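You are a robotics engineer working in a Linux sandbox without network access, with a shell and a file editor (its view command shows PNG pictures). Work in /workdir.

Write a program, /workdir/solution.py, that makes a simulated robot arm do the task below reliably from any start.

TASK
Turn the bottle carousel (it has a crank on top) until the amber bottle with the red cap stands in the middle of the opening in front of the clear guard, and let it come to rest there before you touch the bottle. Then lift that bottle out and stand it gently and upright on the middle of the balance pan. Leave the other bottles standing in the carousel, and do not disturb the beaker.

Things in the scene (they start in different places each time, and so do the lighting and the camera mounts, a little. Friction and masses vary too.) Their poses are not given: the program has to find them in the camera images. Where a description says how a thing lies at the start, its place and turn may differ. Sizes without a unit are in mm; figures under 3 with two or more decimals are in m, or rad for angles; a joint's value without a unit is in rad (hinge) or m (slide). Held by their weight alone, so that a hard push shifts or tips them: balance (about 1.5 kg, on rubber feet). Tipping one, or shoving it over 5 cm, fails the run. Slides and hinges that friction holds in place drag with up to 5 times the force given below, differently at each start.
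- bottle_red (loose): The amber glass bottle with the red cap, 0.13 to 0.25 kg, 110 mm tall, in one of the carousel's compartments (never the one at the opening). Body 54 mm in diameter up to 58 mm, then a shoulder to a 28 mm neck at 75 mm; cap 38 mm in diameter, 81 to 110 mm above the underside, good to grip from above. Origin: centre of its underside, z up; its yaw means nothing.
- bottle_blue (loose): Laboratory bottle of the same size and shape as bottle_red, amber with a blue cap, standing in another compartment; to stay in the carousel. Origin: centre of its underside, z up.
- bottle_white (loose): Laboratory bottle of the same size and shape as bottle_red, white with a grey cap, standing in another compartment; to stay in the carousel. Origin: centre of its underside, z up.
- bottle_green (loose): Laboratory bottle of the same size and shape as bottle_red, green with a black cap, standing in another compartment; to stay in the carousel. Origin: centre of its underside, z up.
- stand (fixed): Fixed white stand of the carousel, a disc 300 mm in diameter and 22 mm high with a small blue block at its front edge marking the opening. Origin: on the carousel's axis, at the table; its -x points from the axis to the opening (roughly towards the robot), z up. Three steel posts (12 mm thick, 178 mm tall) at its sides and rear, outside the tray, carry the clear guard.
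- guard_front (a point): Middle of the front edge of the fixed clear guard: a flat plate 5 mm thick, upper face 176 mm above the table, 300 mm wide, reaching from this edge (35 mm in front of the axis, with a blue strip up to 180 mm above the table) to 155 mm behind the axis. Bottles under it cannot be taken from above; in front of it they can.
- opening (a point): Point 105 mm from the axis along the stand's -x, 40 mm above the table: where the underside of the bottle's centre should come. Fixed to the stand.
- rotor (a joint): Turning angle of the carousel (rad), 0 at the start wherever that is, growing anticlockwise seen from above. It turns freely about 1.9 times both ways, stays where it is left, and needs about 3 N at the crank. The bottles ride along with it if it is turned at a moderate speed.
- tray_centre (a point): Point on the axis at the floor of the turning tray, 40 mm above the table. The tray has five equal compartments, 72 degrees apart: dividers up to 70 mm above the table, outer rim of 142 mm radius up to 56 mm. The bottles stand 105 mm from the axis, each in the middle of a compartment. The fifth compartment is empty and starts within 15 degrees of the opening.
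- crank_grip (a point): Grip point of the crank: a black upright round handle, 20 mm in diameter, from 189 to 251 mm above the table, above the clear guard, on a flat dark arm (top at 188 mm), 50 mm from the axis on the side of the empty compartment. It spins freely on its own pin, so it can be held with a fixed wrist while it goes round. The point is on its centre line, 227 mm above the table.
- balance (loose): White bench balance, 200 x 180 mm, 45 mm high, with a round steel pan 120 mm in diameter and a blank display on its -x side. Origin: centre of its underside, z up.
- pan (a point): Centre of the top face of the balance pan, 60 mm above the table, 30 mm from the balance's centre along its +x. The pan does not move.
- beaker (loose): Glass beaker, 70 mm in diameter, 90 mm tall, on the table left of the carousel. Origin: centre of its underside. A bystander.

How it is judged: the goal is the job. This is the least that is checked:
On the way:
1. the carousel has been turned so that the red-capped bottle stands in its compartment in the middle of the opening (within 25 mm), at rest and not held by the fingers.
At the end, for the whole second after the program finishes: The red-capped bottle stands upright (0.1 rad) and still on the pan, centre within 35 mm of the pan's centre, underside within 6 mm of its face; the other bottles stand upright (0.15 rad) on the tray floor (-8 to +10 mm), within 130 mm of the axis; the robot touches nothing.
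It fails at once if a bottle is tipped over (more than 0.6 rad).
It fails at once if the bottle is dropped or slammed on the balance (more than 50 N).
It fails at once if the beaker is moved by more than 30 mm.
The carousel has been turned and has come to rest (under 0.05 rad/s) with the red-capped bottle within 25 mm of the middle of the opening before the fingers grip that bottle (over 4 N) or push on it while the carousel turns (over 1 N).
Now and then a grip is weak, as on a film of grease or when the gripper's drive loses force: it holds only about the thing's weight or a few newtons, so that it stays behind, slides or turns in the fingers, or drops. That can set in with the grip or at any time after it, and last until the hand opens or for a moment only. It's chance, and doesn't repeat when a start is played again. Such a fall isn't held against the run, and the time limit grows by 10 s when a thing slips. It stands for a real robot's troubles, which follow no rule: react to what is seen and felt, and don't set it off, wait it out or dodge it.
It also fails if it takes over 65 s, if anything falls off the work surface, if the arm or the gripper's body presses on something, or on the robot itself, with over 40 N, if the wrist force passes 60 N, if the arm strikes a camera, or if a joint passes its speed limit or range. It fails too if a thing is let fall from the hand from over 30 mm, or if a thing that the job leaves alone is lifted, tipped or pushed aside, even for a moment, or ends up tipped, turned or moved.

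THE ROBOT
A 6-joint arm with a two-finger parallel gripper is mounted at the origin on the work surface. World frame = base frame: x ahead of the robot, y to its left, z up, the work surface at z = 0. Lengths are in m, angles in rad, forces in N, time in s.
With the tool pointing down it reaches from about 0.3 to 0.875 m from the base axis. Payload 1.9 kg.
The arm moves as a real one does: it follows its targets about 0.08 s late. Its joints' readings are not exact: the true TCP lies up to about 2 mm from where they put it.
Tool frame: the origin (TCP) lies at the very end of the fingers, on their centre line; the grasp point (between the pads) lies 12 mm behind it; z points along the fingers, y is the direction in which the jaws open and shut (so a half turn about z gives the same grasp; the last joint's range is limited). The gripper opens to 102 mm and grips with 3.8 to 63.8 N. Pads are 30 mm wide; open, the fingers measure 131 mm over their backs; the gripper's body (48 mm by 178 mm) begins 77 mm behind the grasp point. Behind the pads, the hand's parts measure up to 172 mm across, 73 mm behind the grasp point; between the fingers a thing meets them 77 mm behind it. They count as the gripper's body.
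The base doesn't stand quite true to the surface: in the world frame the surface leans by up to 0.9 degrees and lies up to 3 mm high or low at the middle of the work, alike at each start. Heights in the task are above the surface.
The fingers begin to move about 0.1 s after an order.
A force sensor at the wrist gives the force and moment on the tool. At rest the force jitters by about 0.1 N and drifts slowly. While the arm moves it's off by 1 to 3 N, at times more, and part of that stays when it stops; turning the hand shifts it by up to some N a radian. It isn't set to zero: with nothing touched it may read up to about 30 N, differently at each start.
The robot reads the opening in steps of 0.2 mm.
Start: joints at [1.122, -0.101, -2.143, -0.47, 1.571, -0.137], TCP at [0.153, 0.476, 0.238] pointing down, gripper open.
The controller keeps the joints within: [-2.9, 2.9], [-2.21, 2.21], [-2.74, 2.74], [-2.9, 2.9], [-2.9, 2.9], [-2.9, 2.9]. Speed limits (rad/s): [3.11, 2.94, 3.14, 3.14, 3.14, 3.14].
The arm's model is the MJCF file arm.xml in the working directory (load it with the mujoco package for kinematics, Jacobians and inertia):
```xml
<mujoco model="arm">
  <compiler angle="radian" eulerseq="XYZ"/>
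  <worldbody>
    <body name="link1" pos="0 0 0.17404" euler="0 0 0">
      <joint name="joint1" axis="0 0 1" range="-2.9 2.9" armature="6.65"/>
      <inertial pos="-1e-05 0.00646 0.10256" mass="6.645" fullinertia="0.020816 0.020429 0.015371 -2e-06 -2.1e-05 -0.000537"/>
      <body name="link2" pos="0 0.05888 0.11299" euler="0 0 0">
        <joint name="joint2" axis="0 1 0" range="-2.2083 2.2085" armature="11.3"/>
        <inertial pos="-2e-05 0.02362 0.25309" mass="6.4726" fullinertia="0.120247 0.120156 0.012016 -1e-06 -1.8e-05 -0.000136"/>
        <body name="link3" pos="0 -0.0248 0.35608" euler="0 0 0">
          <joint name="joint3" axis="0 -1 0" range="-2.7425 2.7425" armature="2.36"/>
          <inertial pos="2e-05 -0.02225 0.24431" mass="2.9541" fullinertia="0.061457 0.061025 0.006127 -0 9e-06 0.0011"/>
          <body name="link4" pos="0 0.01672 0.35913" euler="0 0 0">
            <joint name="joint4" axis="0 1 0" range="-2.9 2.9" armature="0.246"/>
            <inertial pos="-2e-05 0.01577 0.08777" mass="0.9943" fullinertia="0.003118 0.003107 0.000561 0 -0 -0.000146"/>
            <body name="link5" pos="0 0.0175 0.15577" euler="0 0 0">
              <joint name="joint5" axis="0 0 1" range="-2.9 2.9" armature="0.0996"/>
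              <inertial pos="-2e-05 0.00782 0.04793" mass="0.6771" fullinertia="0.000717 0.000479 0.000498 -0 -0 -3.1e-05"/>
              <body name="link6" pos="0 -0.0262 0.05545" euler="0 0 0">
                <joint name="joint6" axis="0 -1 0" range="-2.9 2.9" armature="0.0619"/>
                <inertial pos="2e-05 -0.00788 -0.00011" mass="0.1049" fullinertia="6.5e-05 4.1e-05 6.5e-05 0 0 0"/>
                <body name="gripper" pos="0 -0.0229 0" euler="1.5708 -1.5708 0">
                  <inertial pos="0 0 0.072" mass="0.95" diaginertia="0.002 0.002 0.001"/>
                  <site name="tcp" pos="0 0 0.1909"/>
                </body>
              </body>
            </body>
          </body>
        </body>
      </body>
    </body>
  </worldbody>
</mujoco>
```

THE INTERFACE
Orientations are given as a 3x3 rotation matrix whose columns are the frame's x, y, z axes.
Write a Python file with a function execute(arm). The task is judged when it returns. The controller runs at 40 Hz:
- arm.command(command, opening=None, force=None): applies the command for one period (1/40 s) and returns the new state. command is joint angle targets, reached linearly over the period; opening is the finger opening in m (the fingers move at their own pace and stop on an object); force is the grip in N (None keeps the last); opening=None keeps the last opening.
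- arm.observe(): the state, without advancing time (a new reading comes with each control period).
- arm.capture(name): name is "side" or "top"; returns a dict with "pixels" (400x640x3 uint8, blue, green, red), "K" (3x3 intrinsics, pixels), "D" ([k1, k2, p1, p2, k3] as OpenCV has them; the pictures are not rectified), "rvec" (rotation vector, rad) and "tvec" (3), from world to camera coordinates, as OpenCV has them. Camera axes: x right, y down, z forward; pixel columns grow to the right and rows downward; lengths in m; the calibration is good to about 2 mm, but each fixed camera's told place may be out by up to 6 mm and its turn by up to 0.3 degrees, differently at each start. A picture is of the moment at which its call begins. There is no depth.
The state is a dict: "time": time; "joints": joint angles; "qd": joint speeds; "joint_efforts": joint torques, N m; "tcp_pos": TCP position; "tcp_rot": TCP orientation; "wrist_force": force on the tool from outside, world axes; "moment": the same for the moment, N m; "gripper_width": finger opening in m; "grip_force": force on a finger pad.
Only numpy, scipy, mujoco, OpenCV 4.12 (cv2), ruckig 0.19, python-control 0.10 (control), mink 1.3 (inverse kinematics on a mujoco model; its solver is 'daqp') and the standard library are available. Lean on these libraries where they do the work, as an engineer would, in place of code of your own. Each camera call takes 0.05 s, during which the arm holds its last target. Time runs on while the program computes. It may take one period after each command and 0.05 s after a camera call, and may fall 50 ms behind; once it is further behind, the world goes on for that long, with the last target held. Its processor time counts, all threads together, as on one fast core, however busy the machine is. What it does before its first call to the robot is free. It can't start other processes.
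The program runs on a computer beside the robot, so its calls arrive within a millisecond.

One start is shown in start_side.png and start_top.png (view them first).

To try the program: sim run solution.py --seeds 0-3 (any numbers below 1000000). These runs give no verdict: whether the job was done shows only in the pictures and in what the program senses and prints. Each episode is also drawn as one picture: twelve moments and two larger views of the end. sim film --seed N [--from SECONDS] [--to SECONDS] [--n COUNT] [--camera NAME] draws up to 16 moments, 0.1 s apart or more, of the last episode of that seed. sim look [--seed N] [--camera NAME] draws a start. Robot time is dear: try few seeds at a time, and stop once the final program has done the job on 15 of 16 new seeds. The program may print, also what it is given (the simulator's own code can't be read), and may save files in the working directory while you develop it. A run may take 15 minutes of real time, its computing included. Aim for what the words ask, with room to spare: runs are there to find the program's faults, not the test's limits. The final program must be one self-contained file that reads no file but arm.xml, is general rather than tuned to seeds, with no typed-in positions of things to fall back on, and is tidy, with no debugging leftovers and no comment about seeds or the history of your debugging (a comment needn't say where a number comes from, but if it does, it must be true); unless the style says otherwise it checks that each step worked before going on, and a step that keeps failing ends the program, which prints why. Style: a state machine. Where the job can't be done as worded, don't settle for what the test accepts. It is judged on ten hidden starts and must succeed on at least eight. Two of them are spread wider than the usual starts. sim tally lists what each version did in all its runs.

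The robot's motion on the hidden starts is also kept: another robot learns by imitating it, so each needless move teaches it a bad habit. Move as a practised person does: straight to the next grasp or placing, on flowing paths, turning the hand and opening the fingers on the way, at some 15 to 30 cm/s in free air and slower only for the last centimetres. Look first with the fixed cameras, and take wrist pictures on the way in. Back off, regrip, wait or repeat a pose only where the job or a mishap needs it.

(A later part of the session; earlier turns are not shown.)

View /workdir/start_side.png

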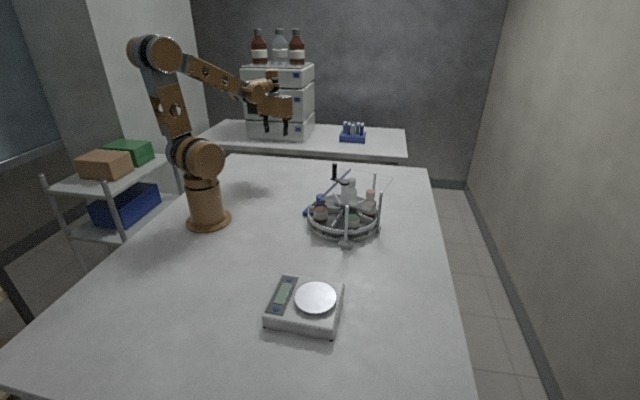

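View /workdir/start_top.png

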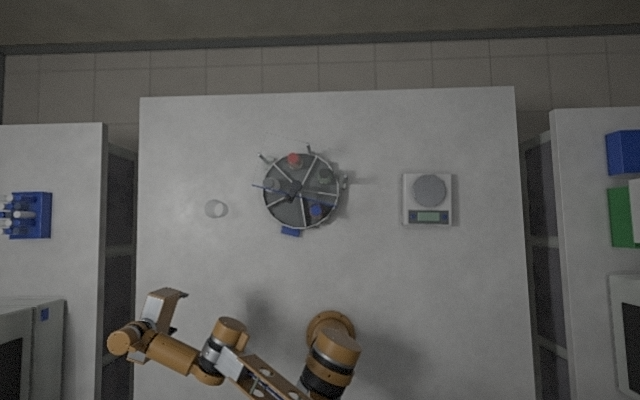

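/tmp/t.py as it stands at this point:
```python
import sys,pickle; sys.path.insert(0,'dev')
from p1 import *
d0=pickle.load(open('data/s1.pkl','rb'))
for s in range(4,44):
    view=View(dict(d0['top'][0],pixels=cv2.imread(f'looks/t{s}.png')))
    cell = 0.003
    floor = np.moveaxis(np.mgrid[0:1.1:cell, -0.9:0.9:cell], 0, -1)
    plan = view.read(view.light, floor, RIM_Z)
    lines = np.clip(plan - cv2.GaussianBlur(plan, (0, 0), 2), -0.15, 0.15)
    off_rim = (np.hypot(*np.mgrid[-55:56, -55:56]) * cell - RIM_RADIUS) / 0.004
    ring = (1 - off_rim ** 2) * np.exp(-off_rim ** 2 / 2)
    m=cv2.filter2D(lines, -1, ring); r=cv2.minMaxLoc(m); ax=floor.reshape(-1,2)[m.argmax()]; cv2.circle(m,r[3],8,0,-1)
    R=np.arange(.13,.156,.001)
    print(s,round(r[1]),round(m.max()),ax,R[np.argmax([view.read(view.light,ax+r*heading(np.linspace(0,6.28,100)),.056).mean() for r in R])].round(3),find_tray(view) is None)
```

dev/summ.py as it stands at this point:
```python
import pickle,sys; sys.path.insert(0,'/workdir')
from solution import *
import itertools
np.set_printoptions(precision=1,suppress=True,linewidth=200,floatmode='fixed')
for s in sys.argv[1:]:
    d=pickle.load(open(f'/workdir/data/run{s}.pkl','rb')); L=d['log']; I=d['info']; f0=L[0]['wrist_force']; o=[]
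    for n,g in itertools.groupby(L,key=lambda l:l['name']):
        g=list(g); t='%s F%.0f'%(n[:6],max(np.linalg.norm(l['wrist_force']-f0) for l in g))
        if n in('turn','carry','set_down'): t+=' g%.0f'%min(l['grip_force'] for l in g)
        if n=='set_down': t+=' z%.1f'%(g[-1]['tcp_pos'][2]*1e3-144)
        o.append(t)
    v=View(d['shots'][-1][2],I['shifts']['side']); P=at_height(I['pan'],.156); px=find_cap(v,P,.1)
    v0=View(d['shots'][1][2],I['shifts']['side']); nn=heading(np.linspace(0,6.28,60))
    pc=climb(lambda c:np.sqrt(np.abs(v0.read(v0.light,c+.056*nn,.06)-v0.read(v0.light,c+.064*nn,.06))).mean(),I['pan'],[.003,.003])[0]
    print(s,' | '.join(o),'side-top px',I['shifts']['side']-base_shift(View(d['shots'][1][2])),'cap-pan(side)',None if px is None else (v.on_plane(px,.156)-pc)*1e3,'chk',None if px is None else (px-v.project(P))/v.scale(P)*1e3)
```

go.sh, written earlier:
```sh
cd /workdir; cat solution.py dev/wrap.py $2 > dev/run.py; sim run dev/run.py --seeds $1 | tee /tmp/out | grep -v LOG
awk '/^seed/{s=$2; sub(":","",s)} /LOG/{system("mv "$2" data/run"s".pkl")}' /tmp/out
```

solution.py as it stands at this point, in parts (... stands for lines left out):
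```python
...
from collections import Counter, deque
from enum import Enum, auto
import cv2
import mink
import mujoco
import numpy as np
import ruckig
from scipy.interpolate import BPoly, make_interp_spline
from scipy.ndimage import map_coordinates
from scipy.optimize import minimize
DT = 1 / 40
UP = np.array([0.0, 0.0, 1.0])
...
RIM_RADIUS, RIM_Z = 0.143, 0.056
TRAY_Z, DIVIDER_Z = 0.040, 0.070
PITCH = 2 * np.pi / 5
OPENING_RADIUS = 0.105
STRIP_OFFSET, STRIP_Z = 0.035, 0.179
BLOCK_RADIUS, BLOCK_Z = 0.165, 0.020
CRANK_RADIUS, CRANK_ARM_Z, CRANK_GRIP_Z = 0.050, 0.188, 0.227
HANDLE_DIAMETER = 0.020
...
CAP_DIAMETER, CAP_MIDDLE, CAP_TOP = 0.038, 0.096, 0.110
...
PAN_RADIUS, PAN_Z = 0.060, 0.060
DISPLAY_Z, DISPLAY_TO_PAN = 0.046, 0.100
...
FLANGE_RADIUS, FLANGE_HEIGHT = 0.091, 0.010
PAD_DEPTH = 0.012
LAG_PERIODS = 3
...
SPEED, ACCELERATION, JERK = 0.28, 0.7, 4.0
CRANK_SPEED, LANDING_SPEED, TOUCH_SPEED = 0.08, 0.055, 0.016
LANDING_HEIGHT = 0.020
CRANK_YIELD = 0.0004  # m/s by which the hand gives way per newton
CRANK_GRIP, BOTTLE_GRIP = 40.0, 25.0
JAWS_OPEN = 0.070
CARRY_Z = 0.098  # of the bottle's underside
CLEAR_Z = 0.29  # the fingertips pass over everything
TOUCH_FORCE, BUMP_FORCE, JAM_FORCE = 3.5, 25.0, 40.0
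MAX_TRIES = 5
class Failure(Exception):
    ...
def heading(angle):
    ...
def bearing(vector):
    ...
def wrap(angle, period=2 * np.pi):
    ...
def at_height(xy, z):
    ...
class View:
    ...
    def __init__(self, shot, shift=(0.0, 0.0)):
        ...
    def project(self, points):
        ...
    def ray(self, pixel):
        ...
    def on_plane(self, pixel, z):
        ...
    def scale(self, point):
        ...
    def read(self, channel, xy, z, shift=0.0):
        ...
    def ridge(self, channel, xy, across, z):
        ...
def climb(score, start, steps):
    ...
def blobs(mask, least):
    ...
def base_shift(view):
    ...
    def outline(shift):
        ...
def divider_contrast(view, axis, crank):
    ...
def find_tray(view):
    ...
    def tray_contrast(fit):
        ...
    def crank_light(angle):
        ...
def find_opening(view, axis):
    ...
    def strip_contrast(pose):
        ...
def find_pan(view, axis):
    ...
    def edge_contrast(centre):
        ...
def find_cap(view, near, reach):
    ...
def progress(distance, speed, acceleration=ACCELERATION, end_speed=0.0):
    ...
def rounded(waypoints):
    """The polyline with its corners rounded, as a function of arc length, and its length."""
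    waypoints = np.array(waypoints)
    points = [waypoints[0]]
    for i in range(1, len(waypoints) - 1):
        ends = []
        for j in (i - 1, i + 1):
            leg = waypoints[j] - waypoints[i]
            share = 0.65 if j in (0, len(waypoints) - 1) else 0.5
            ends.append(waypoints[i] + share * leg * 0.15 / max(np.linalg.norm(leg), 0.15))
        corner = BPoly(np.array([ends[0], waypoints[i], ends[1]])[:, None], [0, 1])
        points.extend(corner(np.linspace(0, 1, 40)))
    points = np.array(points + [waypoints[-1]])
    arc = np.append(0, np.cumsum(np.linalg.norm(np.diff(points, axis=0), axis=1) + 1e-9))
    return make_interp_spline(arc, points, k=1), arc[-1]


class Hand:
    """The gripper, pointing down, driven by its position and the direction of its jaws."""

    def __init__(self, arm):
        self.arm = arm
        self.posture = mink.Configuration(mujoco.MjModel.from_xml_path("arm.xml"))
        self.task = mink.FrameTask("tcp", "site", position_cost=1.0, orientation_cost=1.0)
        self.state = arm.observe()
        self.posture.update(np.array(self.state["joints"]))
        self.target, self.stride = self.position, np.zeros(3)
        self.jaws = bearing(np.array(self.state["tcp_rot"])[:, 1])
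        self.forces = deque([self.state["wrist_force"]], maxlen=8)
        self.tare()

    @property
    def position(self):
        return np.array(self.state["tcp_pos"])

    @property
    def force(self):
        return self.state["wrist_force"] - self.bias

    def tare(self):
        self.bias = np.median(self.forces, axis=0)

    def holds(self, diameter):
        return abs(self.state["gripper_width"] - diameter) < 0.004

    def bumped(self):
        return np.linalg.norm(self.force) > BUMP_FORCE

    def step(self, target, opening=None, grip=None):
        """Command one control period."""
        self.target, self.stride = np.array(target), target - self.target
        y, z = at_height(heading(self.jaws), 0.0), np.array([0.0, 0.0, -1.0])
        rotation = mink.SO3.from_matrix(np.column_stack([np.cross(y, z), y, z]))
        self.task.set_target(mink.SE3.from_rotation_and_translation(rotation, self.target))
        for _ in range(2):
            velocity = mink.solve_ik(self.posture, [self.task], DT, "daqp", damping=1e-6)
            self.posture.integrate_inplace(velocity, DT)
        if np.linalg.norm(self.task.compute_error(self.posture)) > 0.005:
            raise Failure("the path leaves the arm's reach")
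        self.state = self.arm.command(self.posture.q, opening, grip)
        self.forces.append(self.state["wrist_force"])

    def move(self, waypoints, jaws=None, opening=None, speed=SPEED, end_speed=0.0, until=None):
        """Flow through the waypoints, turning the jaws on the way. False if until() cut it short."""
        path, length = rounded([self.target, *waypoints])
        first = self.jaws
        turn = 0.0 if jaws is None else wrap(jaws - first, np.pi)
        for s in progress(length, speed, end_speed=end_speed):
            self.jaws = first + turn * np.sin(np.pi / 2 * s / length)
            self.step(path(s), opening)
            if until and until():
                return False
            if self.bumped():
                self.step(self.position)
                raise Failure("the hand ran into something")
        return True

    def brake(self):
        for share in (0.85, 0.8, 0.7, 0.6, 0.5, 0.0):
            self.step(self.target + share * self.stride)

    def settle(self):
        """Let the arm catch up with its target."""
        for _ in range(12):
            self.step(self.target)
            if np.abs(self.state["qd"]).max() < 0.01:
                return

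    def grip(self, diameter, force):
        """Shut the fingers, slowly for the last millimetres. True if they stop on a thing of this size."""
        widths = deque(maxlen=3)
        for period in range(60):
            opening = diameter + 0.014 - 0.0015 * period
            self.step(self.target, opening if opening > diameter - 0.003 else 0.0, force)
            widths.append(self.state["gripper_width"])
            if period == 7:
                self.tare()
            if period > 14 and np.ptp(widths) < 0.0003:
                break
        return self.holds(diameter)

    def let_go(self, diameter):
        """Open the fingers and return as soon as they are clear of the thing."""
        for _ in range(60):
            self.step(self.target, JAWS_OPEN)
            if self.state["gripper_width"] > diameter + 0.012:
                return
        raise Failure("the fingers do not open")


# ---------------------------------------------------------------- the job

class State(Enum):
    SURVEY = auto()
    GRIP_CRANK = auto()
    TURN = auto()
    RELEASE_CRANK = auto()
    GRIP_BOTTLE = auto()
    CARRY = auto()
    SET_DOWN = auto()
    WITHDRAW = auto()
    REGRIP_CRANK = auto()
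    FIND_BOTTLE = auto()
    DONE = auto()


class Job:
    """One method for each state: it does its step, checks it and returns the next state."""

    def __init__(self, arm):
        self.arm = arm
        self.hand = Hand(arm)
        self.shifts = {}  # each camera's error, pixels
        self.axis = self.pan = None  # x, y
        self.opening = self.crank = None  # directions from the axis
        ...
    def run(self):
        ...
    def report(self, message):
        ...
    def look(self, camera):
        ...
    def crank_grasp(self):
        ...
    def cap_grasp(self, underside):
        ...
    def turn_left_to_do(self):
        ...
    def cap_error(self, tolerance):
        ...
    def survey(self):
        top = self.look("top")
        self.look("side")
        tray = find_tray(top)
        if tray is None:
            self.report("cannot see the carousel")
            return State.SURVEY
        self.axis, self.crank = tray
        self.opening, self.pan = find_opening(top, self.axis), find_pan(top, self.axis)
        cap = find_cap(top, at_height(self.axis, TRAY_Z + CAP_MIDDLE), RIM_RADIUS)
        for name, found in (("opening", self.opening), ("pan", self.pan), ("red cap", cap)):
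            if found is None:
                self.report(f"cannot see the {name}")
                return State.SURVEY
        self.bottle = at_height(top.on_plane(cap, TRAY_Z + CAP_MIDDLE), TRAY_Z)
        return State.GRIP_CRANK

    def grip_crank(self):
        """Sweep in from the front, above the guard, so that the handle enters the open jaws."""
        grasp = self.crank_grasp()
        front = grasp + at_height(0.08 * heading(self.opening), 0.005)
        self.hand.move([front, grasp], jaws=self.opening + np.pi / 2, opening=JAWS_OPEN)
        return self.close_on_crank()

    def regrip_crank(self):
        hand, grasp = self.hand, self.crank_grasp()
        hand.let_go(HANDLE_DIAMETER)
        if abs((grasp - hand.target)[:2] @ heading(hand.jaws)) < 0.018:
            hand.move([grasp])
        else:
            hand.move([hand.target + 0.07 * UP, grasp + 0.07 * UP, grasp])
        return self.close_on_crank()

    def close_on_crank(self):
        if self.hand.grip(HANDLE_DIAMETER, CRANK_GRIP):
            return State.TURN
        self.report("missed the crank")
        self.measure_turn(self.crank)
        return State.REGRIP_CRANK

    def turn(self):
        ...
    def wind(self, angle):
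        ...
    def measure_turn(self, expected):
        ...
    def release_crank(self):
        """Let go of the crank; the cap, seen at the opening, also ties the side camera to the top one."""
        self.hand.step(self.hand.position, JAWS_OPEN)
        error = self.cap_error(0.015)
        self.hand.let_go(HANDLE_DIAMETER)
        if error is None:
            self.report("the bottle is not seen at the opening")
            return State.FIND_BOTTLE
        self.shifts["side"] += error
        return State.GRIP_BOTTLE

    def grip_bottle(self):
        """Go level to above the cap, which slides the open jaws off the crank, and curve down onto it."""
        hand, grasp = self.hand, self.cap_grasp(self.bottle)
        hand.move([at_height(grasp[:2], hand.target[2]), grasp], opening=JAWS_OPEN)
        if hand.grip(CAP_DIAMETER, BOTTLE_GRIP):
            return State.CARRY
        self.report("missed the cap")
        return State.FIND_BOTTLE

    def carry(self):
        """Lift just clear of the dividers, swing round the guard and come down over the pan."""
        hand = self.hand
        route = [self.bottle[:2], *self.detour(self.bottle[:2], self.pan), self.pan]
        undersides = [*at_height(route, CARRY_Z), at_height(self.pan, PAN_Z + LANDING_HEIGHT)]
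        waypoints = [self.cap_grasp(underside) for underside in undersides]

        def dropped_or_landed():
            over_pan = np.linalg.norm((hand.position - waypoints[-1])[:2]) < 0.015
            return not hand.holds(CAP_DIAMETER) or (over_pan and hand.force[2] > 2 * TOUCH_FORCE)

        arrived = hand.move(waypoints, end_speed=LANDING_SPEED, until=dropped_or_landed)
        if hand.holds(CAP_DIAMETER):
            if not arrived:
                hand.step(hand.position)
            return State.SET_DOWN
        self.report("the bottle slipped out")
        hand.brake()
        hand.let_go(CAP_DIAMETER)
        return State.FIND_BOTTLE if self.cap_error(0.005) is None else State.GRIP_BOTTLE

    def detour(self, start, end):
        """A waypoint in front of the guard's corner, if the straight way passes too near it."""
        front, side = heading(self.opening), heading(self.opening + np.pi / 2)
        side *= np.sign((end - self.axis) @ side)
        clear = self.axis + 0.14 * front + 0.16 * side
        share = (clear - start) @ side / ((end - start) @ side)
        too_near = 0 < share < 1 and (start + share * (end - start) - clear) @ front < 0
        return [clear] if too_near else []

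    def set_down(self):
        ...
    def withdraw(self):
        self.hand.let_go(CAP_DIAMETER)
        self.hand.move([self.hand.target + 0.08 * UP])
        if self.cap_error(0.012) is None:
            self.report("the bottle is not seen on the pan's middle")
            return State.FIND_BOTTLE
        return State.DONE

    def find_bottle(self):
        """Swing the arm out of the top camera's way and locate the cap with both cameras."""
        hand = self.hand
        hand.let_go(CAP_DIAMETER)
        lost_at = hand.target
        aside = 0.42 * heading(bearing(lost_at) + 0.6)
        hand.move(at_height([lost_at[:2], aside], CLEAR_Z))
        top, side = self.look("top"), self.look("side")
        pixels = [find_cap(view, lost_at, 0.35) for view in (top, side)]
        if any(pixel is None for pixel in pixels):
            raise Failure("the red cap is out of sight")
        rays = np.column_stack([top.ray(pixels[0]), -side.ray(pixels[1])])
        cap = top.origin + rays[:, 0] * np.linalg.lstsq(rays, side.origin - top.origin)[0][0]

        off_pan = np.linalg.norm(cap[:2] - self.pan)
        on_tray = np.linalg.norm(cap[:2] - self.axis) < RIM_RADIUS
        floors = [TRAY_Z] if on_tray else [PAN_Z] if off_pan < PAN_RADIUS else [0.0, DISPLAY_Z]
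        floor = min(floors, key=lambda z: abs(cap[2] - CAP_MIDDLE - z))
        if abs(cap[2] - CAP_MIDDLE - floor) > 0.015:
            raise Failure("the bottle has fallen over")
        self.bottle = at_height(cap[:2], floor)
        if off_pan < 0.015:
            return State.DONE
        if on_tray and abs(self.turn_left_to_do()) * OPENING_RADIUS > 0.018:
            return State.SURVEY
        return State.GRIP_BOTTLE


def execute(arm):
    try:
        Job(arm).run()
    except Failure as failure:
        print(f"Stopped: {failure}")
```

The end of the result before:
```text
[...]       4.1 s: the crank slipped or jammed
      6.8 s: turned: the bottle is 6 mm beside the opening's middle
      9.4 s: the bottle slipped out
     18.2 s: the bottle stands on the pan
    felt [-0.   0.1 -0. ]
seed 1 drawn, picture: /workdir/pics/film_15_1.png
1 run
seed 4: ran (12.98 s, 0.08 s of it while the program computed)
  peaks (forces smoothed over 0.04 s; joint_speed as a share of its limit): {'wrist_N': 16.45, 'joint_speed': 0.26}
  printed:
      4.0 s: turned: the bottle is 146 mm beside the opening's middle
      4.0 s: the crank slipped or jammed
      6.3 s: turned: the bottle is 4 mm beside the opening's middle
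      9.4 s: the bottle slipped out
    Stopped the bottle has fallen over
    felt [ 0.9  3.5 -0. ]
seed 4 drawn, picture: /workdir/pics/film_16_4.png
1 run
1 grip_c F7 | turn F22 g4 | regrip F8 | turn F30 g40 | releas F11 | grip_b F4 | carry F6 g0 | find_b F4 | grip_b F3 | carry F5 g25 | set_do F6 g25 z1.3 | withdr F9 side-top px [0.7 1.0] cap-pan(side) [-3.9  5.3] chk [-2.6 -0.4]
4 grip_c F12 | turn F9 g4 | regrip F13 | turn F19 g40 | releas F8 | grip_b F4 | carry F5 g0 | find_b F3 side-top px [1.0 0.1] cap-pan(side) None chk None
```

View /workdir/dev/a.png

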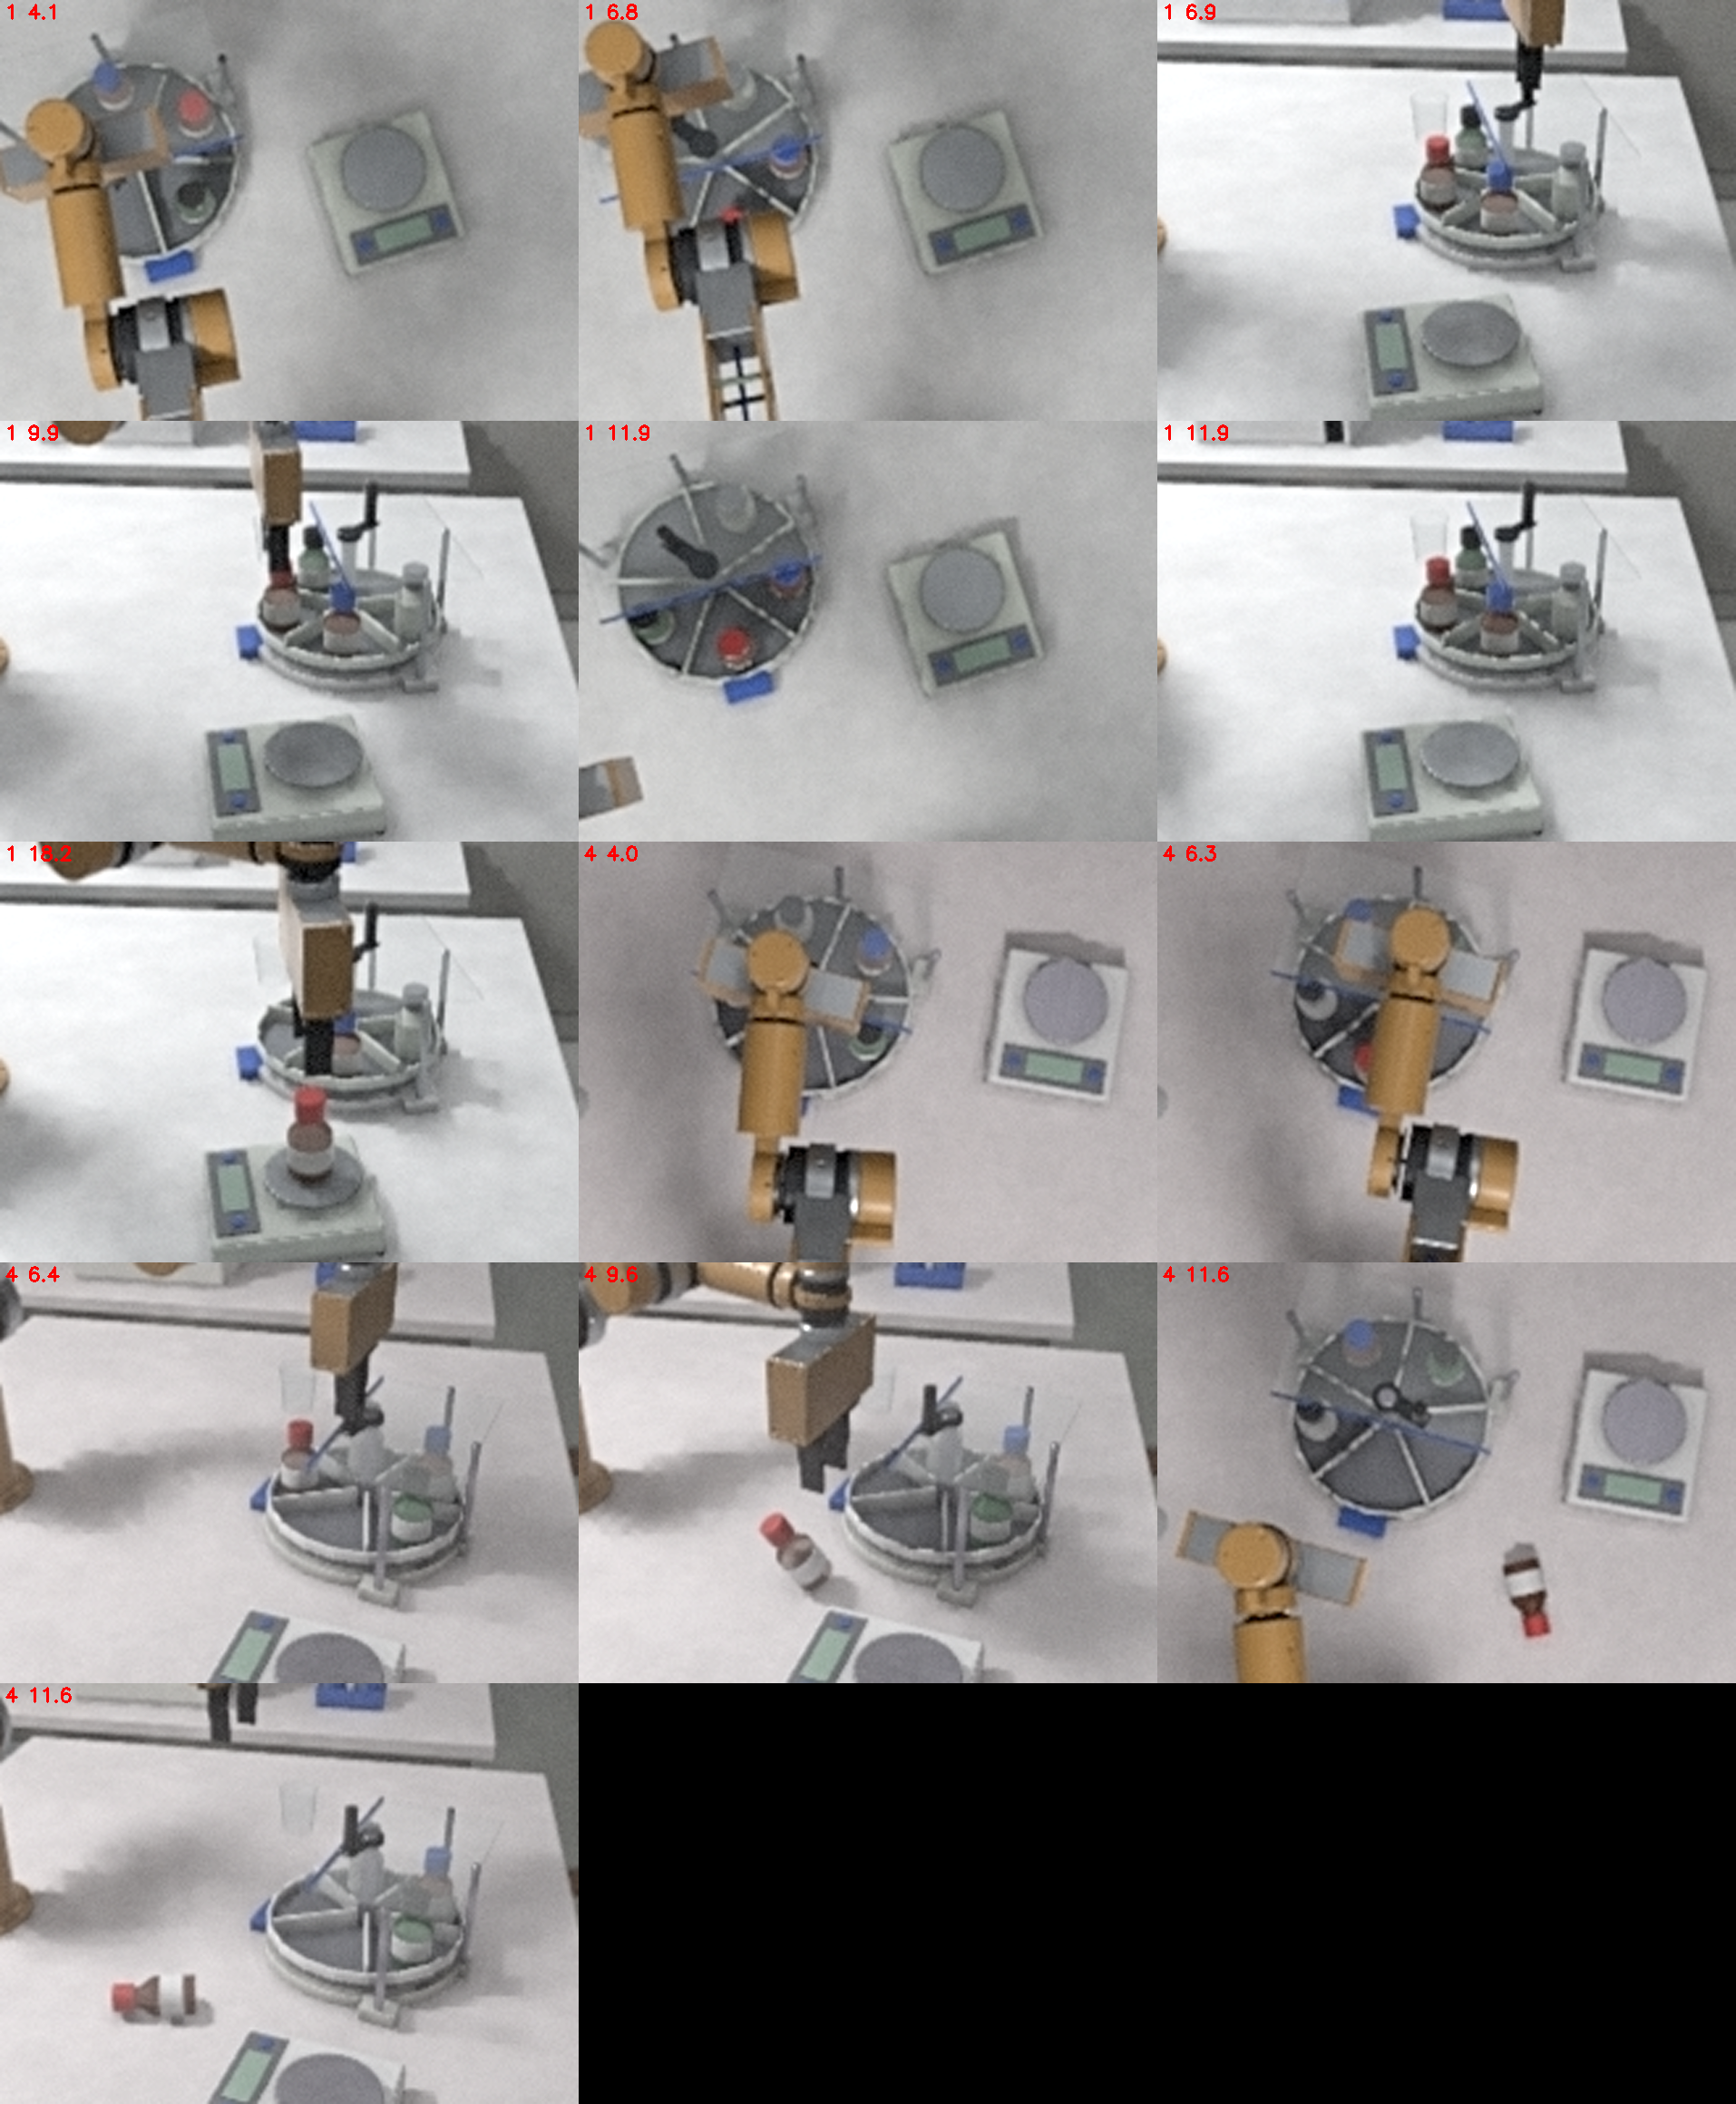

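```bash
cd /workdir; python - <<'E'
s=open('solution.py').read()
def sub(a,b):
    global s
    assert a in s,a
    s=s.replace(a,b)
def rep(a,b,new):
    global s
    i=s.index(a); j=s.index(b,i); s=s[:i]+new+s[j:]
rep("    SURVEY = auto()","\n\nclass Job",'''    SURVEY = auto()
    REACH_CRANK = auto()
    GRIP_CRANK = auto()
    TURN = auto()
    RELEASE_CRANK = auto()
    REACH_BOTTLE = auto()
    GRIP_BOTTLE = auto()
    CARRY = auto()
    SET_DOWN = auto()
    WITHDRAW = auto()
    DONE = auto()
    # Only after a mishap:
    RETURN_TO_CRANK = auto()
    PUT_BACK = auto()
    RETURN_TO_BOTTLE = auto()
    FIND_BOTTLE = auto()
''')
sub("return State.GRIP_CRANK","return State.REACH_CRANK"); sub("def grip_crank","def reach_crank")
sub("return self.close_on_crank()","return State.GRIP_CRANK"); sub("def close_on_crank","def grip_crank")
sub("REGRIP_CRANK","RETURN_TO_CRANK"); sub("def regrip_crank(self):\n",'def return_to_crank(self):\n        """Open and go to the handle: directly if it is still between the jaws, else over its top."""\n')
sub("State.GRIP_BOTTLE","State.REACH_BOTTLE"); sub("def grip_bottle","def reach_bottle")
rep("        if hand.grip(CAP_DIAMETER","    def detour",'''        return State.GRIP_BOTTLE

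    def grip_bottle(self):
        if not self.hand.grip(CAP_DIAMETER, BOTTLE_GRIP):
            self.report("missed the cap")
            return State.FIND_BOTTLE
        if self.hand.weaker_than(BOTTLE_GRIP):
            self.report("the grip is weak")
            self.hand.let_go(CAP_DIAMETER)
            return State.GRIP_BOTTLE
        return State.CARRY

    def carry(self):
        """Lift just clear of the dividers, swing round the guard and come down over the pan."""
        hand = self.hand
        route = [self.bottle[:2], *self.detour(self.bottle[:2], self.pan), self.pan]
        undersides = [*at_height(route, CARRY_Z), at_height(self.pan, PAN_Z + LANDING_HEIGHT)]
        waypoints = [self.cap_grasp(underside) for underside in undersides]

        def weak_at_lift():
            return hand.is_over(waypoints[0], 0.004) and hand.weaker_than(BOTTLE_GRIP)

        def landed_early():
            return hand.is_over(waypoints[-1], 0.015) and hand.force[2] > 2 * TOUCH_FORCE

        if hand.move(waypoints, end_speed=LANDING_SPEED,
                     until=lambda: not hand.holds(CAP_DIAMETER) or weak_at_lift() or landed_early()):
            return State.SET_DOWN
        if not hand.holds(CAP_DIAMETER):
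            self.report("the bottle slipped out")
            hand.brake()
            return State.RETURN_TO_BOTTLE if hand.is_over(waypoints[0], 0.1) else State.FIND_BOTTLE
        if weak_at_lift():
            self.report("the grip is failing")
            return State.PUT_BACK
        hand.step(hand.position)
        return State.SET_DOWN

''')
sub("    def find_bottle",'''    def put_back(self):
        """Lower the bottle to where it stood, and open for a new grip."""
        hand = self.hand
        hand.step(hand.position)
        if not hand.move([self.cap_grasp(self.bottle)], speed=LANDING_SPEED,
                         until=lambda: not hand.holds(CAP_DIAMETER) or hand.force[2] > 2 * TOUCH_FORCE):
            hand.step(hand.position)
            return State.RETURN_TO_BOTTLE
        hand.let_go(CAP_DIAMETER)
        return State.GRIP_BOTTLE

    def return_to_bottle(self):
        """Go above the bottle's last place, high enough for the side camera to see if it stayed there."""
        self.hand.let_go(CAP_DIAMETER)
        self.hand.move([self.cap_grasp(self.bottle) + 0.08 * UP])
        return State.FIND_BOTTLE if self.cap_error(0.005) is None else State.REACH_BOTTLE

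    def find_bottle''')
sub("    def bumped",'''    def weaker_than(self, force):
        """Whether the pads press with less than half the ordered force."""
        return self.state["grip_force"] < force / 2

    def is_over(self, point, tolerance):
        return np.linalg.norm((self.position - point)[:2]) < tolerance

    def bumped''')
s=s.replace("weaker_than","is_weak")
open('solution.py','w').write(s)
E
cat > /tmp/t.py <<'E'
import sys,pickle,itertools; sys.path.insert(0,'/workdir')
from solution import *
s0=pickle.load(open('data/s0.pkl','rb'))['state']
class A:
    def observe(s): return s0
    def command(s,q,o,f):
        s.q.append(q.copy()); s.p.append(s.j.hand.target); return dict(s0,tcp_pos=s.j.hand.target,gripper_width=.038,grip_force=25)
W=[]
for ax,ay,yaw,pan in itertools.product((.45,.68),(-.1,.26),(-.5,.5),((.36,-.2),(.36,-.48),(.66,-.2),(.66,-.48))):
    if np.hypot(pan[0]-ax,pan[1]-ay)<.26 or ay-pan[1]<.2: continue
    a=A();a.q=[];a.p=[];j=a.j=Job(a);j.axis=np.array([ax,ay]);j.opening=j.crank=np.pi+yaw;j.pan=np.array(pan);j.bottle=at_height(j.axis+.105*heading(j.opening),.04)
    try:
        j.reach_crank();j.reach_bottle();n=len(a.p);j.carry()
    except Failure as e: print(ax,ay,yaw,pan,e,a.p[-1]);continue
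    P=np.array(a.p[n:]);f=(P[:,:2]-j.axis)@heading(j.opening);l=np.abs((P[:,:2]-j.axis)@heading(j.opening+np.pi/2));z=P[:,2]-.084
    g=np.hypot(np.maximum(f-.035-.027,0),np.maximum(l-.15-.035,0)).min(); nb=np.hypot(f-.032,l-.1).min()-.046; rim=z[np.hypot(f,l)>.113][0]-.056
    W.append([g,nb,rim,-np.abs(np.diff(a.q,axis=0)).max()*40,(np.array([2.9,2.21,2.74,2.9,2.9,2.9])-np.abs(a.q)).min()])
    if g<.015: print(ax,ay,yaw,pan,g,f[-1],l[-1])
print(np.min(W,0))
E
python /tmp/t.py
cat > dev/fC.py <<'E'

_c=Rec.command
def _cmd(s,q,o=None,f=None):
    nt=sum(l['name']=='turn' for l in s.log); nc=sum(l['name']=='carry' for l in s.log); last=s.log[-1]['name'] if s.log else ''
    if last=='carry' and nc==8: f=3.8
    if any(l['name']=='put_back' for l in s.log) and last=='carry':
        s.k=getattr(s,'k',0)+1
        if s.k==1: o=.041
        if s.k==16: o=0.
    return _c(s,q,o,f)
Rec.command=_cmd
E
bash dev/go.sh 16 dev/fC.py; python dev/summ.py 16
```

```text
0.45 -0.1 -0.5 (0.36, -0.48) the path leaves the arm's reach [ 0.34821924 -0.03335736  0.21925426]
0.45 -0.1 -0.5 (0.66, -0.48) the path leaves the arm's reach [ 0.34821924 -0.03335736  0.21925426]
0.45 0.26 -0.5 (0.36, -0.2) the path leaves the arm's reach [ 0.30756027 -0.0149234   0.182     ]
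0.45 0.26 -0.5 (0.36, -0.48) the path leaves the arm's reach [ 0.28208933 -0.0059313   0.182     ]
0.45 0.26 -0.5 (0.66, -0.2) the path leaves the arm's reach [ 0.52519584 -0.07272097  0.182     ]
0.45 0.26 -0.5 (0.66, -0.48) the path leaves the arm's reach [ 0.38674956 -0.035197    0.182     ]
0.68 -0.1 -0.5 (0.36, -0.48) the path leaves the arm's reach [ 0.56077357 -0.0808269   0.17948776]
0.68 -0.1 -0.5 (0.66, -0.48) the path leaves the arm's reach [ 0.56046867 -0.08117781  0.17956724]
0.68 0.26 -0.5 (0.36, -0.2) the path leaves the arm's reach [ 0.41088157 -0.03661739  0.182     ]
0.68 0.26 -0.5 (0.36, -0.48) the path leaves the arm's reach [ 0.43862223 -0.0447448   0.182     ]
0.68 0.26 -0.5 (0.66, -0.2) the path leaves the arm's reach [ 0.61129885 -0.09512123  0.182     ]
0.68 0.26 -0.5 (0.66, -0.48) the path leaves the arm's reach [ 0.55160202 -0.07753988  0.182     ]
[ 0.043       0.04668411  0.02698146 -1.18051369  0.12860033]
seed 16: ran (15.75 s, 0.05 s of it while the program computed)
  peaks (forces smoothed over 0.04 s; joint_speed as a share of its limit): {'wrist_N': 10.43, 'joint_speed': 0.28}
  printed:
      4.7 s: turned: the bottle is 1 mm beside the opening's middle
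      6.8 s: the grip is failing
      9.6 s: the grip is failing
     14.4 s: the bottle stands on the pan
    felt [ 0.2  1.7 -0. ]
seed 16 drawn, picture: /workdir/pics/film_17_16.png
1 run
16 reach_ F3 | grip_c F8 | turn F12 g40 | releas F5 | reach_ F3 | grip_b F5 | carry F6 g4 | put_ba F8 | return F8 | reach_ F2 | grip_b F1 | carry F4 g0 | put_ba F1 | grip_b F1 | carry F5 g25 | set_do F7 g25 z0.4 | withdr F9 side-top px [0.6 0.5] cap-pan(side) [-1.6  5.1] chk [ 0.7 -0.5]
```

```bash
cd /workdir; python - <<'E'
s=open('solution.py').read()
def sub(a,b):
    global s
    assert a in s,a
    s=s.replace(a,b)
def rep(a,b,new):
    global s
    i=s.index(a); j=s.index(b,i); s=s[:i]+new+s[j:]
sub("        turn = 0.0 if jaws is None else wrap(jaws - first, np.pi)\n","""        # Of the two equal grasps, take the one that turns the last joint least.
        swing = wrap(bearing(waypoints[-1]) - bearing(self.target))
        turn = 0.0 if jaws is None else swing + wrap(jaws - first - swing, np.pi)
""")
rep("        if not hand.move([self.cap_grasp(self.bottle)]","    def return_to_bottle",'''        hand.move([grasp], speed=LANDING_SPEED,
                  until=lambda: not hand.holds(CAP_DIAMETER) or hand.force[2] > 2 * TOUCH_FORCE)
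        hand.step(hand.position)
        if not hand.holds(CAP_DIAMETER):
            return State.RETURN_TO_BOTTLE
        hand.let_go(CAP_DIAMETER)
        hand.move([grasp])
        return State.GRIP_BOTTLE

''')
sub('''new grip."""
        hand = self.hand
''','''new grip."""
        hand, grasp = self.hand, self.cap_grasp(self.bottle)
''')
open('solution.py','w').write(s)
E
python /tmp/t.py; sed -n '/^class Hand/,$p' solution.py
cat > dev/fD.py <<'E'

_c=Rec.command
def _cmd(s,q,o=None,f=None):
    nc=sum(l['name']=='carry' for l in s.log); last=s.log[-1]['name'] if s.log else ''
    if last=='carry' and nc==8: f=3.8
    lie=False
    if any(l['name']=='put_back' for l in s.log) and last=='carry':
        s.k=getattr(s,'k',0)+1; lie=s.k<25
        if s.k==1: o=.041
        if s.k==16: o=0.
    st=_c(s,q,o,f)
    return dict(st,grip_force=25.) if lie else st
Rec.command=_cmd
E
bash dev/go.sh 28 dev/fD.py; python dev/summ.py 28
```

```text
0.45 -0.1 -0.5 (0.66, -0.48) 0.0 -0.36647404266657546 0.23280201041145895
0.45 0.26 -0.5 (0.66, -0.2) 0.0 -0.4048280857549116 0.30300861536268875
[ 0.          0.02878889  0.02698146 -1.66842393  0.01166896]
class Hand:
    """The gripper, pointing down, driven by its position and the direction of its jaws."""

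    def __init__(self, arm):
        self.arm = arm
        self.posture = mink.Configuration(mujoco.MjModel.from_xml_path("arm.xml"))
        self.task = mink.FrameTask("tcp", "site", position_cost=1.0, orientation_cost=1.0)
        self.state = arm.observe()
        self.posture.update(np.array(self.state["joints"]))
        self.target, self.stride = self.position, np.zeros(3)
        self.jaws = bearing(np.array(self.state["tcp_rot"])[:, 1])
        self.forces = deque([self.state["wrist_force"]], maxlen=8)
        self.tare()

    @property
    def position(self):
        return np.array(self.state["tcp_pos"])

    @property
    def force(self):
        return self.state["wrist_force"] - self.bias

    def tare(self):
        self.bias = np.median(self.forces, axis=0)

    def holds(self, diameter):
        return abs(self.state["gripper_width"] - diameter) < 0.004

    def is_weak(self, force):
        """Whether the pads press with less than half the ordered force."""
        return self.state["grip_force"] < force / 2

    def is_over(self, point, tolerance):
        return np.linalg.norm((self.position - point)[:2]) < tolerance

    def bumped(self):
        return np.linalg.norm(self.force) > BUMP_FORCE

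    def step(self, target, opening=None, grip=None):
        """Command one control period."""
        self.target, self.stride = np.array(target), target - self.target
        y, z = at_height(heading(self.jaws), 0.0), np.array([0.0, 0.0, -1.0])
        rotation = mink.SO3.from_matrix(np.column_stack([np.cross(y, z), y, z]))
        self.task.set_target(mink.SE3.from_rotation_and_translation(rotation, self.target))
        for _ in range(2):
            velocity = mink.solve_ik(self.posture, [self.task], DT, "daqp", damping=1e-6)
            self.posture.integrate_inplace(velocity, DT)
        if np.linalg.norm(self.task.compute_error(self.posture)) > 0.005:
            raise Failure("the path leaves the arm's reach")
        self.state = self.arm.command(self.posture.q, opening, grip)
        self.forces.append(self.state["wrist_force"])

    def move(self, waypoints, jaws=None, opening=None, speed=SPEED, end_speed=0.0, until=None):
        """Flow through the waypoints, turning the jaws on the way. False if until() cut it short."""
        path, length = rounded([self.target, *waypoints])
        first = self.jaws
        # Of the two equal grasps, take the one that turns the last joint least.
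        swing = wrap(bearing(waypoints[-1]) - bearing(self.target))
        turn = 0.0 if jaws is None else swing + wrap(jaws - first - swing, np.pi)
        for s in progress(length, speed, end_speed=end_speed):
            self.jaws = first + turn * np.sin(np.pi / 2 * s / length)
            self.step(path(s), opening)
            if until and until():
                return False
            if self.bumped():
                self.step(self.position)
                raise Failure("the hand ran into something")
        return True

    def brake(self):
        for share in (0.85, 0.8, 0.7, 0.6, 0.5, 0.0):
            self.step(self.target + share * self.stride)

    def settle(self):
        """Let the arm catch up with its target."""
        for _ in range(12):
            self.step(self.target)
            if np.abs(self.state["qd"]).max() < 0.01:
                return

    def grip(self, diameter, force):
        """Shut the fingers, slowly for the last millimetres. True if they stop on a thing of this size."""
        widths = deque(maxlen=3)
        for period in range(60):
            opening = diameter + 0.014 - 0.0015 * period
            self.step(self.target, opening if opening > diameter - 0.003 else 0.0, force)
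            widths.append(self.state["gripper_width"])
            if period == 7:
                self.tare()
            if period > 14 and np.ptp(widths) < 0.0003:
                break
        return self.holds(diameter)

    def let_go(self, diameter):
        """Open the fingers and return as soon as they are clear of the thing."""
        for _ in range(60):
            self.step(self.target, JAWS_OPEN)
            if self.state["gripper_width"] > diameter + 0.012:
                return
        raise Failure("the fingers do not open")


# ---------------------------------------------------------------- the job

class State(Enum):
    SURVEY = auto()
    REACH_CRANK = auto()
    GRIP_CRANK = auto()
    TURN = auto()
    RELEASE_CRANK = auto()
    REACH_BOTTLE = auto()
    GRIP_BOTTLE = auto()
    CARRY = auto()
    SET_DOWN = auto()
    WITHDRAW = auto()
    DONE = auto()
    # Only after a mishap:
    RETURN_TO_CRANK = auto()
    PUT_BACK = auto()
    RETURN_TO_BOTTLE = auto()
    FIND_BOTTLE = auto()


class Job:
    """One method for each state: it does its step, checks it and returns the next state."""

    def __init__(self, arm):
        self.arm = arm
        self.hand = Hand(arm)
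        self.shifts = {}  # each camera's error, pixels
        self.axis = self.pan = None  # x, y
        self.opening = self.crank = None  # directions from the axis
        self.bottle = None  # centre of its underside
        self.felt_offset = np.zeros(3)  # where the hand feels things, less where they are seen

    def run(self):
        state, tries = State.SURVEY, Counter()
        while state is not State.DONE:
            tries[state] += 1
            if tries[state] > MAX_TRIES:
                raise Failure(f"no headway after {MAX_TRIES} tries of {state.name}")
            state = getattr(self, state.name.lower())()
        self.report("the bottle stands on the pan")

    def report(self, message):
        print(f"{self.hand.state['time']:5.1f} s: {message}")

    def look(self, camera):
        view = View(self.arm.capture(camera))
        if camera not in self.shifts:
            self.shifts[camera] = base_shift(view)
        view.shift = self.shifts[camera]
        return view

    def crank_grasp(self):
        return at_height(self.axis + CRANK_RADIUS * heading(self.crank), CRANK_GRIP_Z - PAD_DEPTH)

    def cap_grasp(self, underside):
        return underside + self.felt_offset + (CAP_MIDDLE - PAD_DEPTH) * UP

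    def turn_left_to_do(self):
        return wrap(self.opening - bearing(self.bottle[:2] - self.axis))

    def cap_error(self, tolerance):
        """Pixels by which the side camera sees the cap off its expected place; None if it is not there."""
        side, cap = self.look("side"), self.bottle + CAP_MIDDLE * UP
        pixel = find_cap(side, cap, tolerance)
        return None if pixel is None else pixel - side.project(cap)

    def survey(self):
        top = self.look("top")
        self.look("side")
        tray = find_tray(top)
        if tray is None:
            self.report("cannot see the carousel")
            return State.SURVEY
        self.axis, self.crank = tray
        self.opening, self.pan = find_opening(top, self.axis), find_pan(top, self.axis)
        cap = find_cap(top, at_height(self.axis, TRAY_Z + CAP_MIDDLE), RIM_RADIUS)
        for name, found in (("opening", self.opening), ("pan", self.pan), ("red cap", cap)):
            if found is None:
                self.report(f"cannot see the {name}")
                return State.SURVEY
        self.bottle = at_height(top.on_plane(cap, TRAY_Z + CAP_MIDDLE), TRAY_Z)
        return State.REACH_CRANK

    def reach_crank(self):
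        """Sweep in from the front, above the guard, so that the handle enters the open jaws."""
        grasp = self.crank_grasp()
        front = grasp + at_height(0.08 * heading(self.opening), 0.005)
        self.hand.move([front, grasp], jaws=self.opening + np.pi / 2, opening=JAWS_OPEN)
        return State.GRIP_CRANK

    def return_to_crank(self):
        """Open and go to the handle: directly if it is still between the jaws, else over its top."""
        hand, grasp = self.hand, self.crank_grasp()
        hand.let_go(HANDLE_DIAMETER)
        if abs((grasp - hand.target)[:2] @ heading(hand.jaws)) < 0.018:
            hand.move([grasp])
        else:
            hand.move([hand.target + 0.07 * UP, grasp + 0.07 * UP, grasp])
        return State.GRIP_CRANK

    def grip_crank(self):
        if self.hand.grip(HANDLE_DIAMETER, CRANK_GRIP):
            return State.TURN
        self.report("missed the crank")
        self.measure_turn(self.crank)
        return State.RETURN_TO_CRANK

    def turn(self):
        """Crank the shorter way round, then check the result before letting go."""
        hand = self.hand
        finished, felt_angle = self.wind(self.turn_left_to_do())
        self.measure_turn(felt_angle)
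        held = finished and abs(self.crank - felt_angle) < 0.15
        rest = abs(self.turn_left_to_do()) * OPENING_RADIUS
        self.report(f"turned: the bottle is {1000 * rest:.0f} mm beside the opening's middle")
        if rest > 0.009:
            if held and not hand.bumped():
                return State.TURN
            self.report("the crank slipped or jammed")
            return State.RETURN_TO_CRANK
        if held:
            across = at_height(heading(hand.jaws), 0.0)
            self.felt_offset = across * ((hand.position - self.crank_grasp()) @ across)
        return State.RELEASE_CRANK

    def wind(self, angle):
        """Take the handle round by an angle; return whether it got there, and the direction it feels.

        The hand gives way to forces off the circle, and its target leads by as much as the
        crank's drag bends the arm.
        """
        hand, lead, finished = self.hand, 0.0, True
        centre = hand.position - at_height(CRANK_RADIUS * heading(self.crank), 0.0)
        plan = self.crank + progress(angle * CRANK_RADIUS, CRANK_SPEED, 0.2) / CRANK_RADIUS
        due = np.append(np.full(LAG_PERIODS + 1, self.crank), plan)
        for planned, expected in zip(plan, due):
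            actual = bearing(hand.position - centre)
            outward = at_height(heading(actual), 0.0)
            centre += CRANK_YIELD * DT * (outward * (hand.force @ outward) + UP * hand.force[2])
            lead += 2.0 * DT * wrap(expected - actual)
            hand.step(centre + at_height(CRANK_RADIUS * heading(planned + lead), 0.0))
            if not hand.holds(HANDLE_DIAMETER) or np.linalg.norm(hand.force) > JAM_FORCE:
                hand.step(hand.position)
                finished = False
                break
        hand.settle()
        return finished, bearing(hand.position - centre)

    def measure_turn(self, expected):
        """Read the crank's angle off the dividers that the arm leaves in sight."""
        top = self.look("top")
        angles = expected + np.arange(-PITCH / 2, PITCH / 2, 0.01)
        contrasts = [divider_contrast(top, self.axis, angle) for angle in angles]
        crank = angles[np.argmax(contrasts)] if max(contrasts) > 0.02 else expected
        spoke = self.bottle[:2] - self.axis
        self.bottle[:2] = self.axis + np.linalg.norm(spoke) * heading(bearing(spoke) + crank - self.crank)
        self.crank = crank

    def release_crank(self):
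        """Let go of the crank; the cap, seen at the opening, also ties the side camera to the top one."""
        self.hand.step(self.hand.position, JAWS_OPEN)
        error = self.cap_error(0.015)
        self.hand.let_go(HANDLE_DIAMETER)
        if error is None:
            self.report("the bottle is not seen at the opening")
            return State.FIND_BOTTLE
        self.shifts["side"] += error
        return State.REACH_BOTTLE

    def reach_bottle(self):
        """Go level to above the cap, which slides the open jaws off the crank, and curve down onto it."""
        hand, grasp = self.hand, self.cap_grasp(self.bottle)
        hand.move([at_height(grasp[:2], hand.target[2]), grasp], opening=JAWS_OPEN)
        return State.GRIP_BOTTLE

    def grip_bottle(self):
        if not self.hand.grip(CAP_DIAMETER, BOTTLE_GRIP):
            self.report("missed the cap")
            return State.FIND_BOTTLE
        if self.hand.is_weak(BOTTLE_GRIP):
            self.report("the grip is weak")
            self.hand.let_go(CAP_DIAMETER)
            return State.GRIP_BOTTLE
        return State.CARRY

    def carry(self):
        """Lift just clear of the dividers, swing round the guard and come down over the pan."""
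        hand = self.hand
        route = [self.bottle[:2], *self.detour(self.bottle[:2], self.pan), self.pan]
        undersides = [*at_height(route, CARRY_Z), at_height(self.pan, PAN_Z + LANDING_HEIGHT)]
        waypoints = [self.cap_grasp(underside) for underside in undersides]

        def weak_at_lift():
            return hand.is_over(waypoints[0], 0.004) and hand.is_weak(BOTTLE_GRIP)

        def landed_early():
            return hand.is_over(waypoints[-1], 0.015) and hand.force[2] > 2 * TOUCH_FORCE

        if hand.move(waypoints, end_speed=LANDING_SPEED,
                     until=lambda: not hand.holds(CAP_DIAMETER) or weak_at_lift() or landed_early()):
            return State.SET_DOWN
        if not hand.holds(CAP_DIAMETER):
            self.report("the bottle slipped out")
            hand.brake()
            return State.RETURN_TO_BOTTLE if hand.is_over(waypoints[0], 0.1) else State.FIND_BOTTLE
        if weak_at_lift():
            self.report("the grip is failing")
            return State.PUT_BACK
        hand.step(hand.position)
        return State.SET_DOWN

    def detour(self, start, end):
        """A waypoint in front of the guard's corner, if the straight way passes too near it."""
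        front, side = heading(self.opening), heading(self.opening + np.pi / 2)
        side *= np.sign((end - self.axis) @ side)
        clear = self.axis + 0.14 * front + 0.16 * side
        share = (clear - start) @ side / ((end - start) @ side)
        too_near = 0 < share < 1 and (start + share * (end - start) - clear) @ front < 0
        return [clear] if too_near else []

    def set_down(self):
        """Sink ever more slowly until the pan pushes back, or the cap has slid up in a weak grip."""
        hand = self.hand
        standing = self.cap_grasp(at_height(self.pan, PAN_Z))[2]
        hand.tare()
        pushes = 0
        while pushes < 2 and hand.target[2] > standing - 0.012:
            speed = max(TOUCH_SPEED, LANDING_SPEED * min(1, (hand.target[2] - standing) / LANDING_HEIGHT))
            hand.step(hand.target - speed * DT * UP)
            if not hand.holds(CAP_DIAMETER):
                self.report("the bottle slipped out over the pan")
                break
            pushes = pushes + 1 if hand.force[2] > TOUCH_FORCE else 0
        hand.step(at_height(hand.target[:2], hand.position[2]))
        self.bottle = at_height(self.pan, PAN_Z)
        return State.WITHDRAW

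    def withdraw(self):
        self.hand.let_go(CAP_DIAMETER)
        self.hand.move([self.hand.target + 0.08 * UP])
        if self.cap_error(0.012) is None:
            self.report("the bottle is not seen on the pan's middle")
            return State.FIND_BOTTLE
        return State.DONE

    def put_back(self):
        """Lower the bottle to where it stood, and open for a new grip."""
        hand, grasp = self.hand, self.cap_grasp(self.bottle)
        hand.step(hand.position)
        hand.move([grasp], speed=LANDING_SPEED,
                  until=lambda: not hand.holds(CAP_DIAMETER) or hand.force[2] > 2 * TOUCH_FORCE)
        hand.step(hand.position)
        if not hand.holds(CAP_DIAMETER):
            return State.RETURN_TO_BOTTLE
        hand.let_go(CAP_DIAMETER)
        hand.move([grasp])
        return State.GRIP_BOTTLE

    def return_to_bottle(self):
        """Go above the bottle's last place, high enough for the side camera to see if it stayed there."""
        self.hand.let_go(CAP_DIAMETER)
        self.hand.move([self.cap_grasp(self.bottle) + 0.08 * UP])
        return State.FIND_BOTTLE if self.cap_error(0.005) is None else State.REACH_BOTTLE

    def find_bottle(self):
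        """Swing the arm out of the top camera's way and locate the cap with both cameras."""
        hand = self.hand
        hand.let_go(CAP_DIAMETER)
        lost_at = hand.target
        aside = 0.42 * heading(bearing(lost_at) + 0.6)
        hand.move(at_height([lost_at[:2], aside], CLEAR_Z))
        top, side = self.look("top"), self.look("side")
        pixels = [find_cap(view, lost_at, 0.35) for view in (top, side)]
        if any(pixel is None for pixel in pixels):
            raise Failure("the red cap is out of sight")
        rays = np.column_stack([top.ray(pixels[0]), -side.ray(pixels[1])])
        cap = top.origin + rays[:, 0] * np.linalg.lstsq(rays, side.origin - top.origin)[0][0]

        off_pan = np.linalg.norm(cap[:2] - self.pan)
        on_tray = np.linalg.norm(cap[:2] - self.axis) < RIM_RADIUS
        floors = [TRAY_Z] if on_tray else [PAN_Z] if off_pan < PAN_RADIUS else [0.0, DISPLAY_Z]
        floor = min(floors, key=lambda z: abs(cap[2] - CAP_MIDDLE - z))
        if abs(cap[2] - CAP_MIDDLE - floor) > 0.015:
            raise Failure("the bottle has fallen over")
        self.bottle = at_height(cap[:2], floor)
        if off_pan < 0.015:
            return State.DONE
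        if on_tray and abs(self.turn_left_to_do()) * OPENING_RADIUS > 0.018:
            return State.SURVEY
        return State.REACH_BOTTLE


def execute(arm):
    try:
        Job(arm).run()
    except Failure as failure:
        print(f"Stopped: {failure}")
seed 28: ran (16.25 s, 0.07 s of it while the program computed)
  peaks (forces smoothed over 0.04 s; joint_speed as a share of its limit): {'wrist_N': 17.33, 'joint_speed': 0.33}
  printed:
      3.8 s: turned: the bottle is 0 mm beside the opening's middle
      5.9 s: the grip is failing
      7.6 s: the bottle slipped out
     14.9 s: the bottle stands on the pan
    felt [-0.3 -1.1  0. ]
seed 28 drawn, picture: /workdir/pics/film_18_28.png
1 run
28 reach_ F4 | grip_c F11 | turn F18 g40 | releas F6 | reach_ F4 | grip_b F4 | carry F6 g4 | put_ba F8 | grip_b F1 | carry F3 g0 | return F2 | reach_ F2 | grip_b F1 | carry F4 g25 | set_do F8 g25 z0.2 | withdr F12 side-top px [-0.2  1.1] cap-pan(side) [ 5.1 -1.6] chk [ 1.0 -0.5]
```

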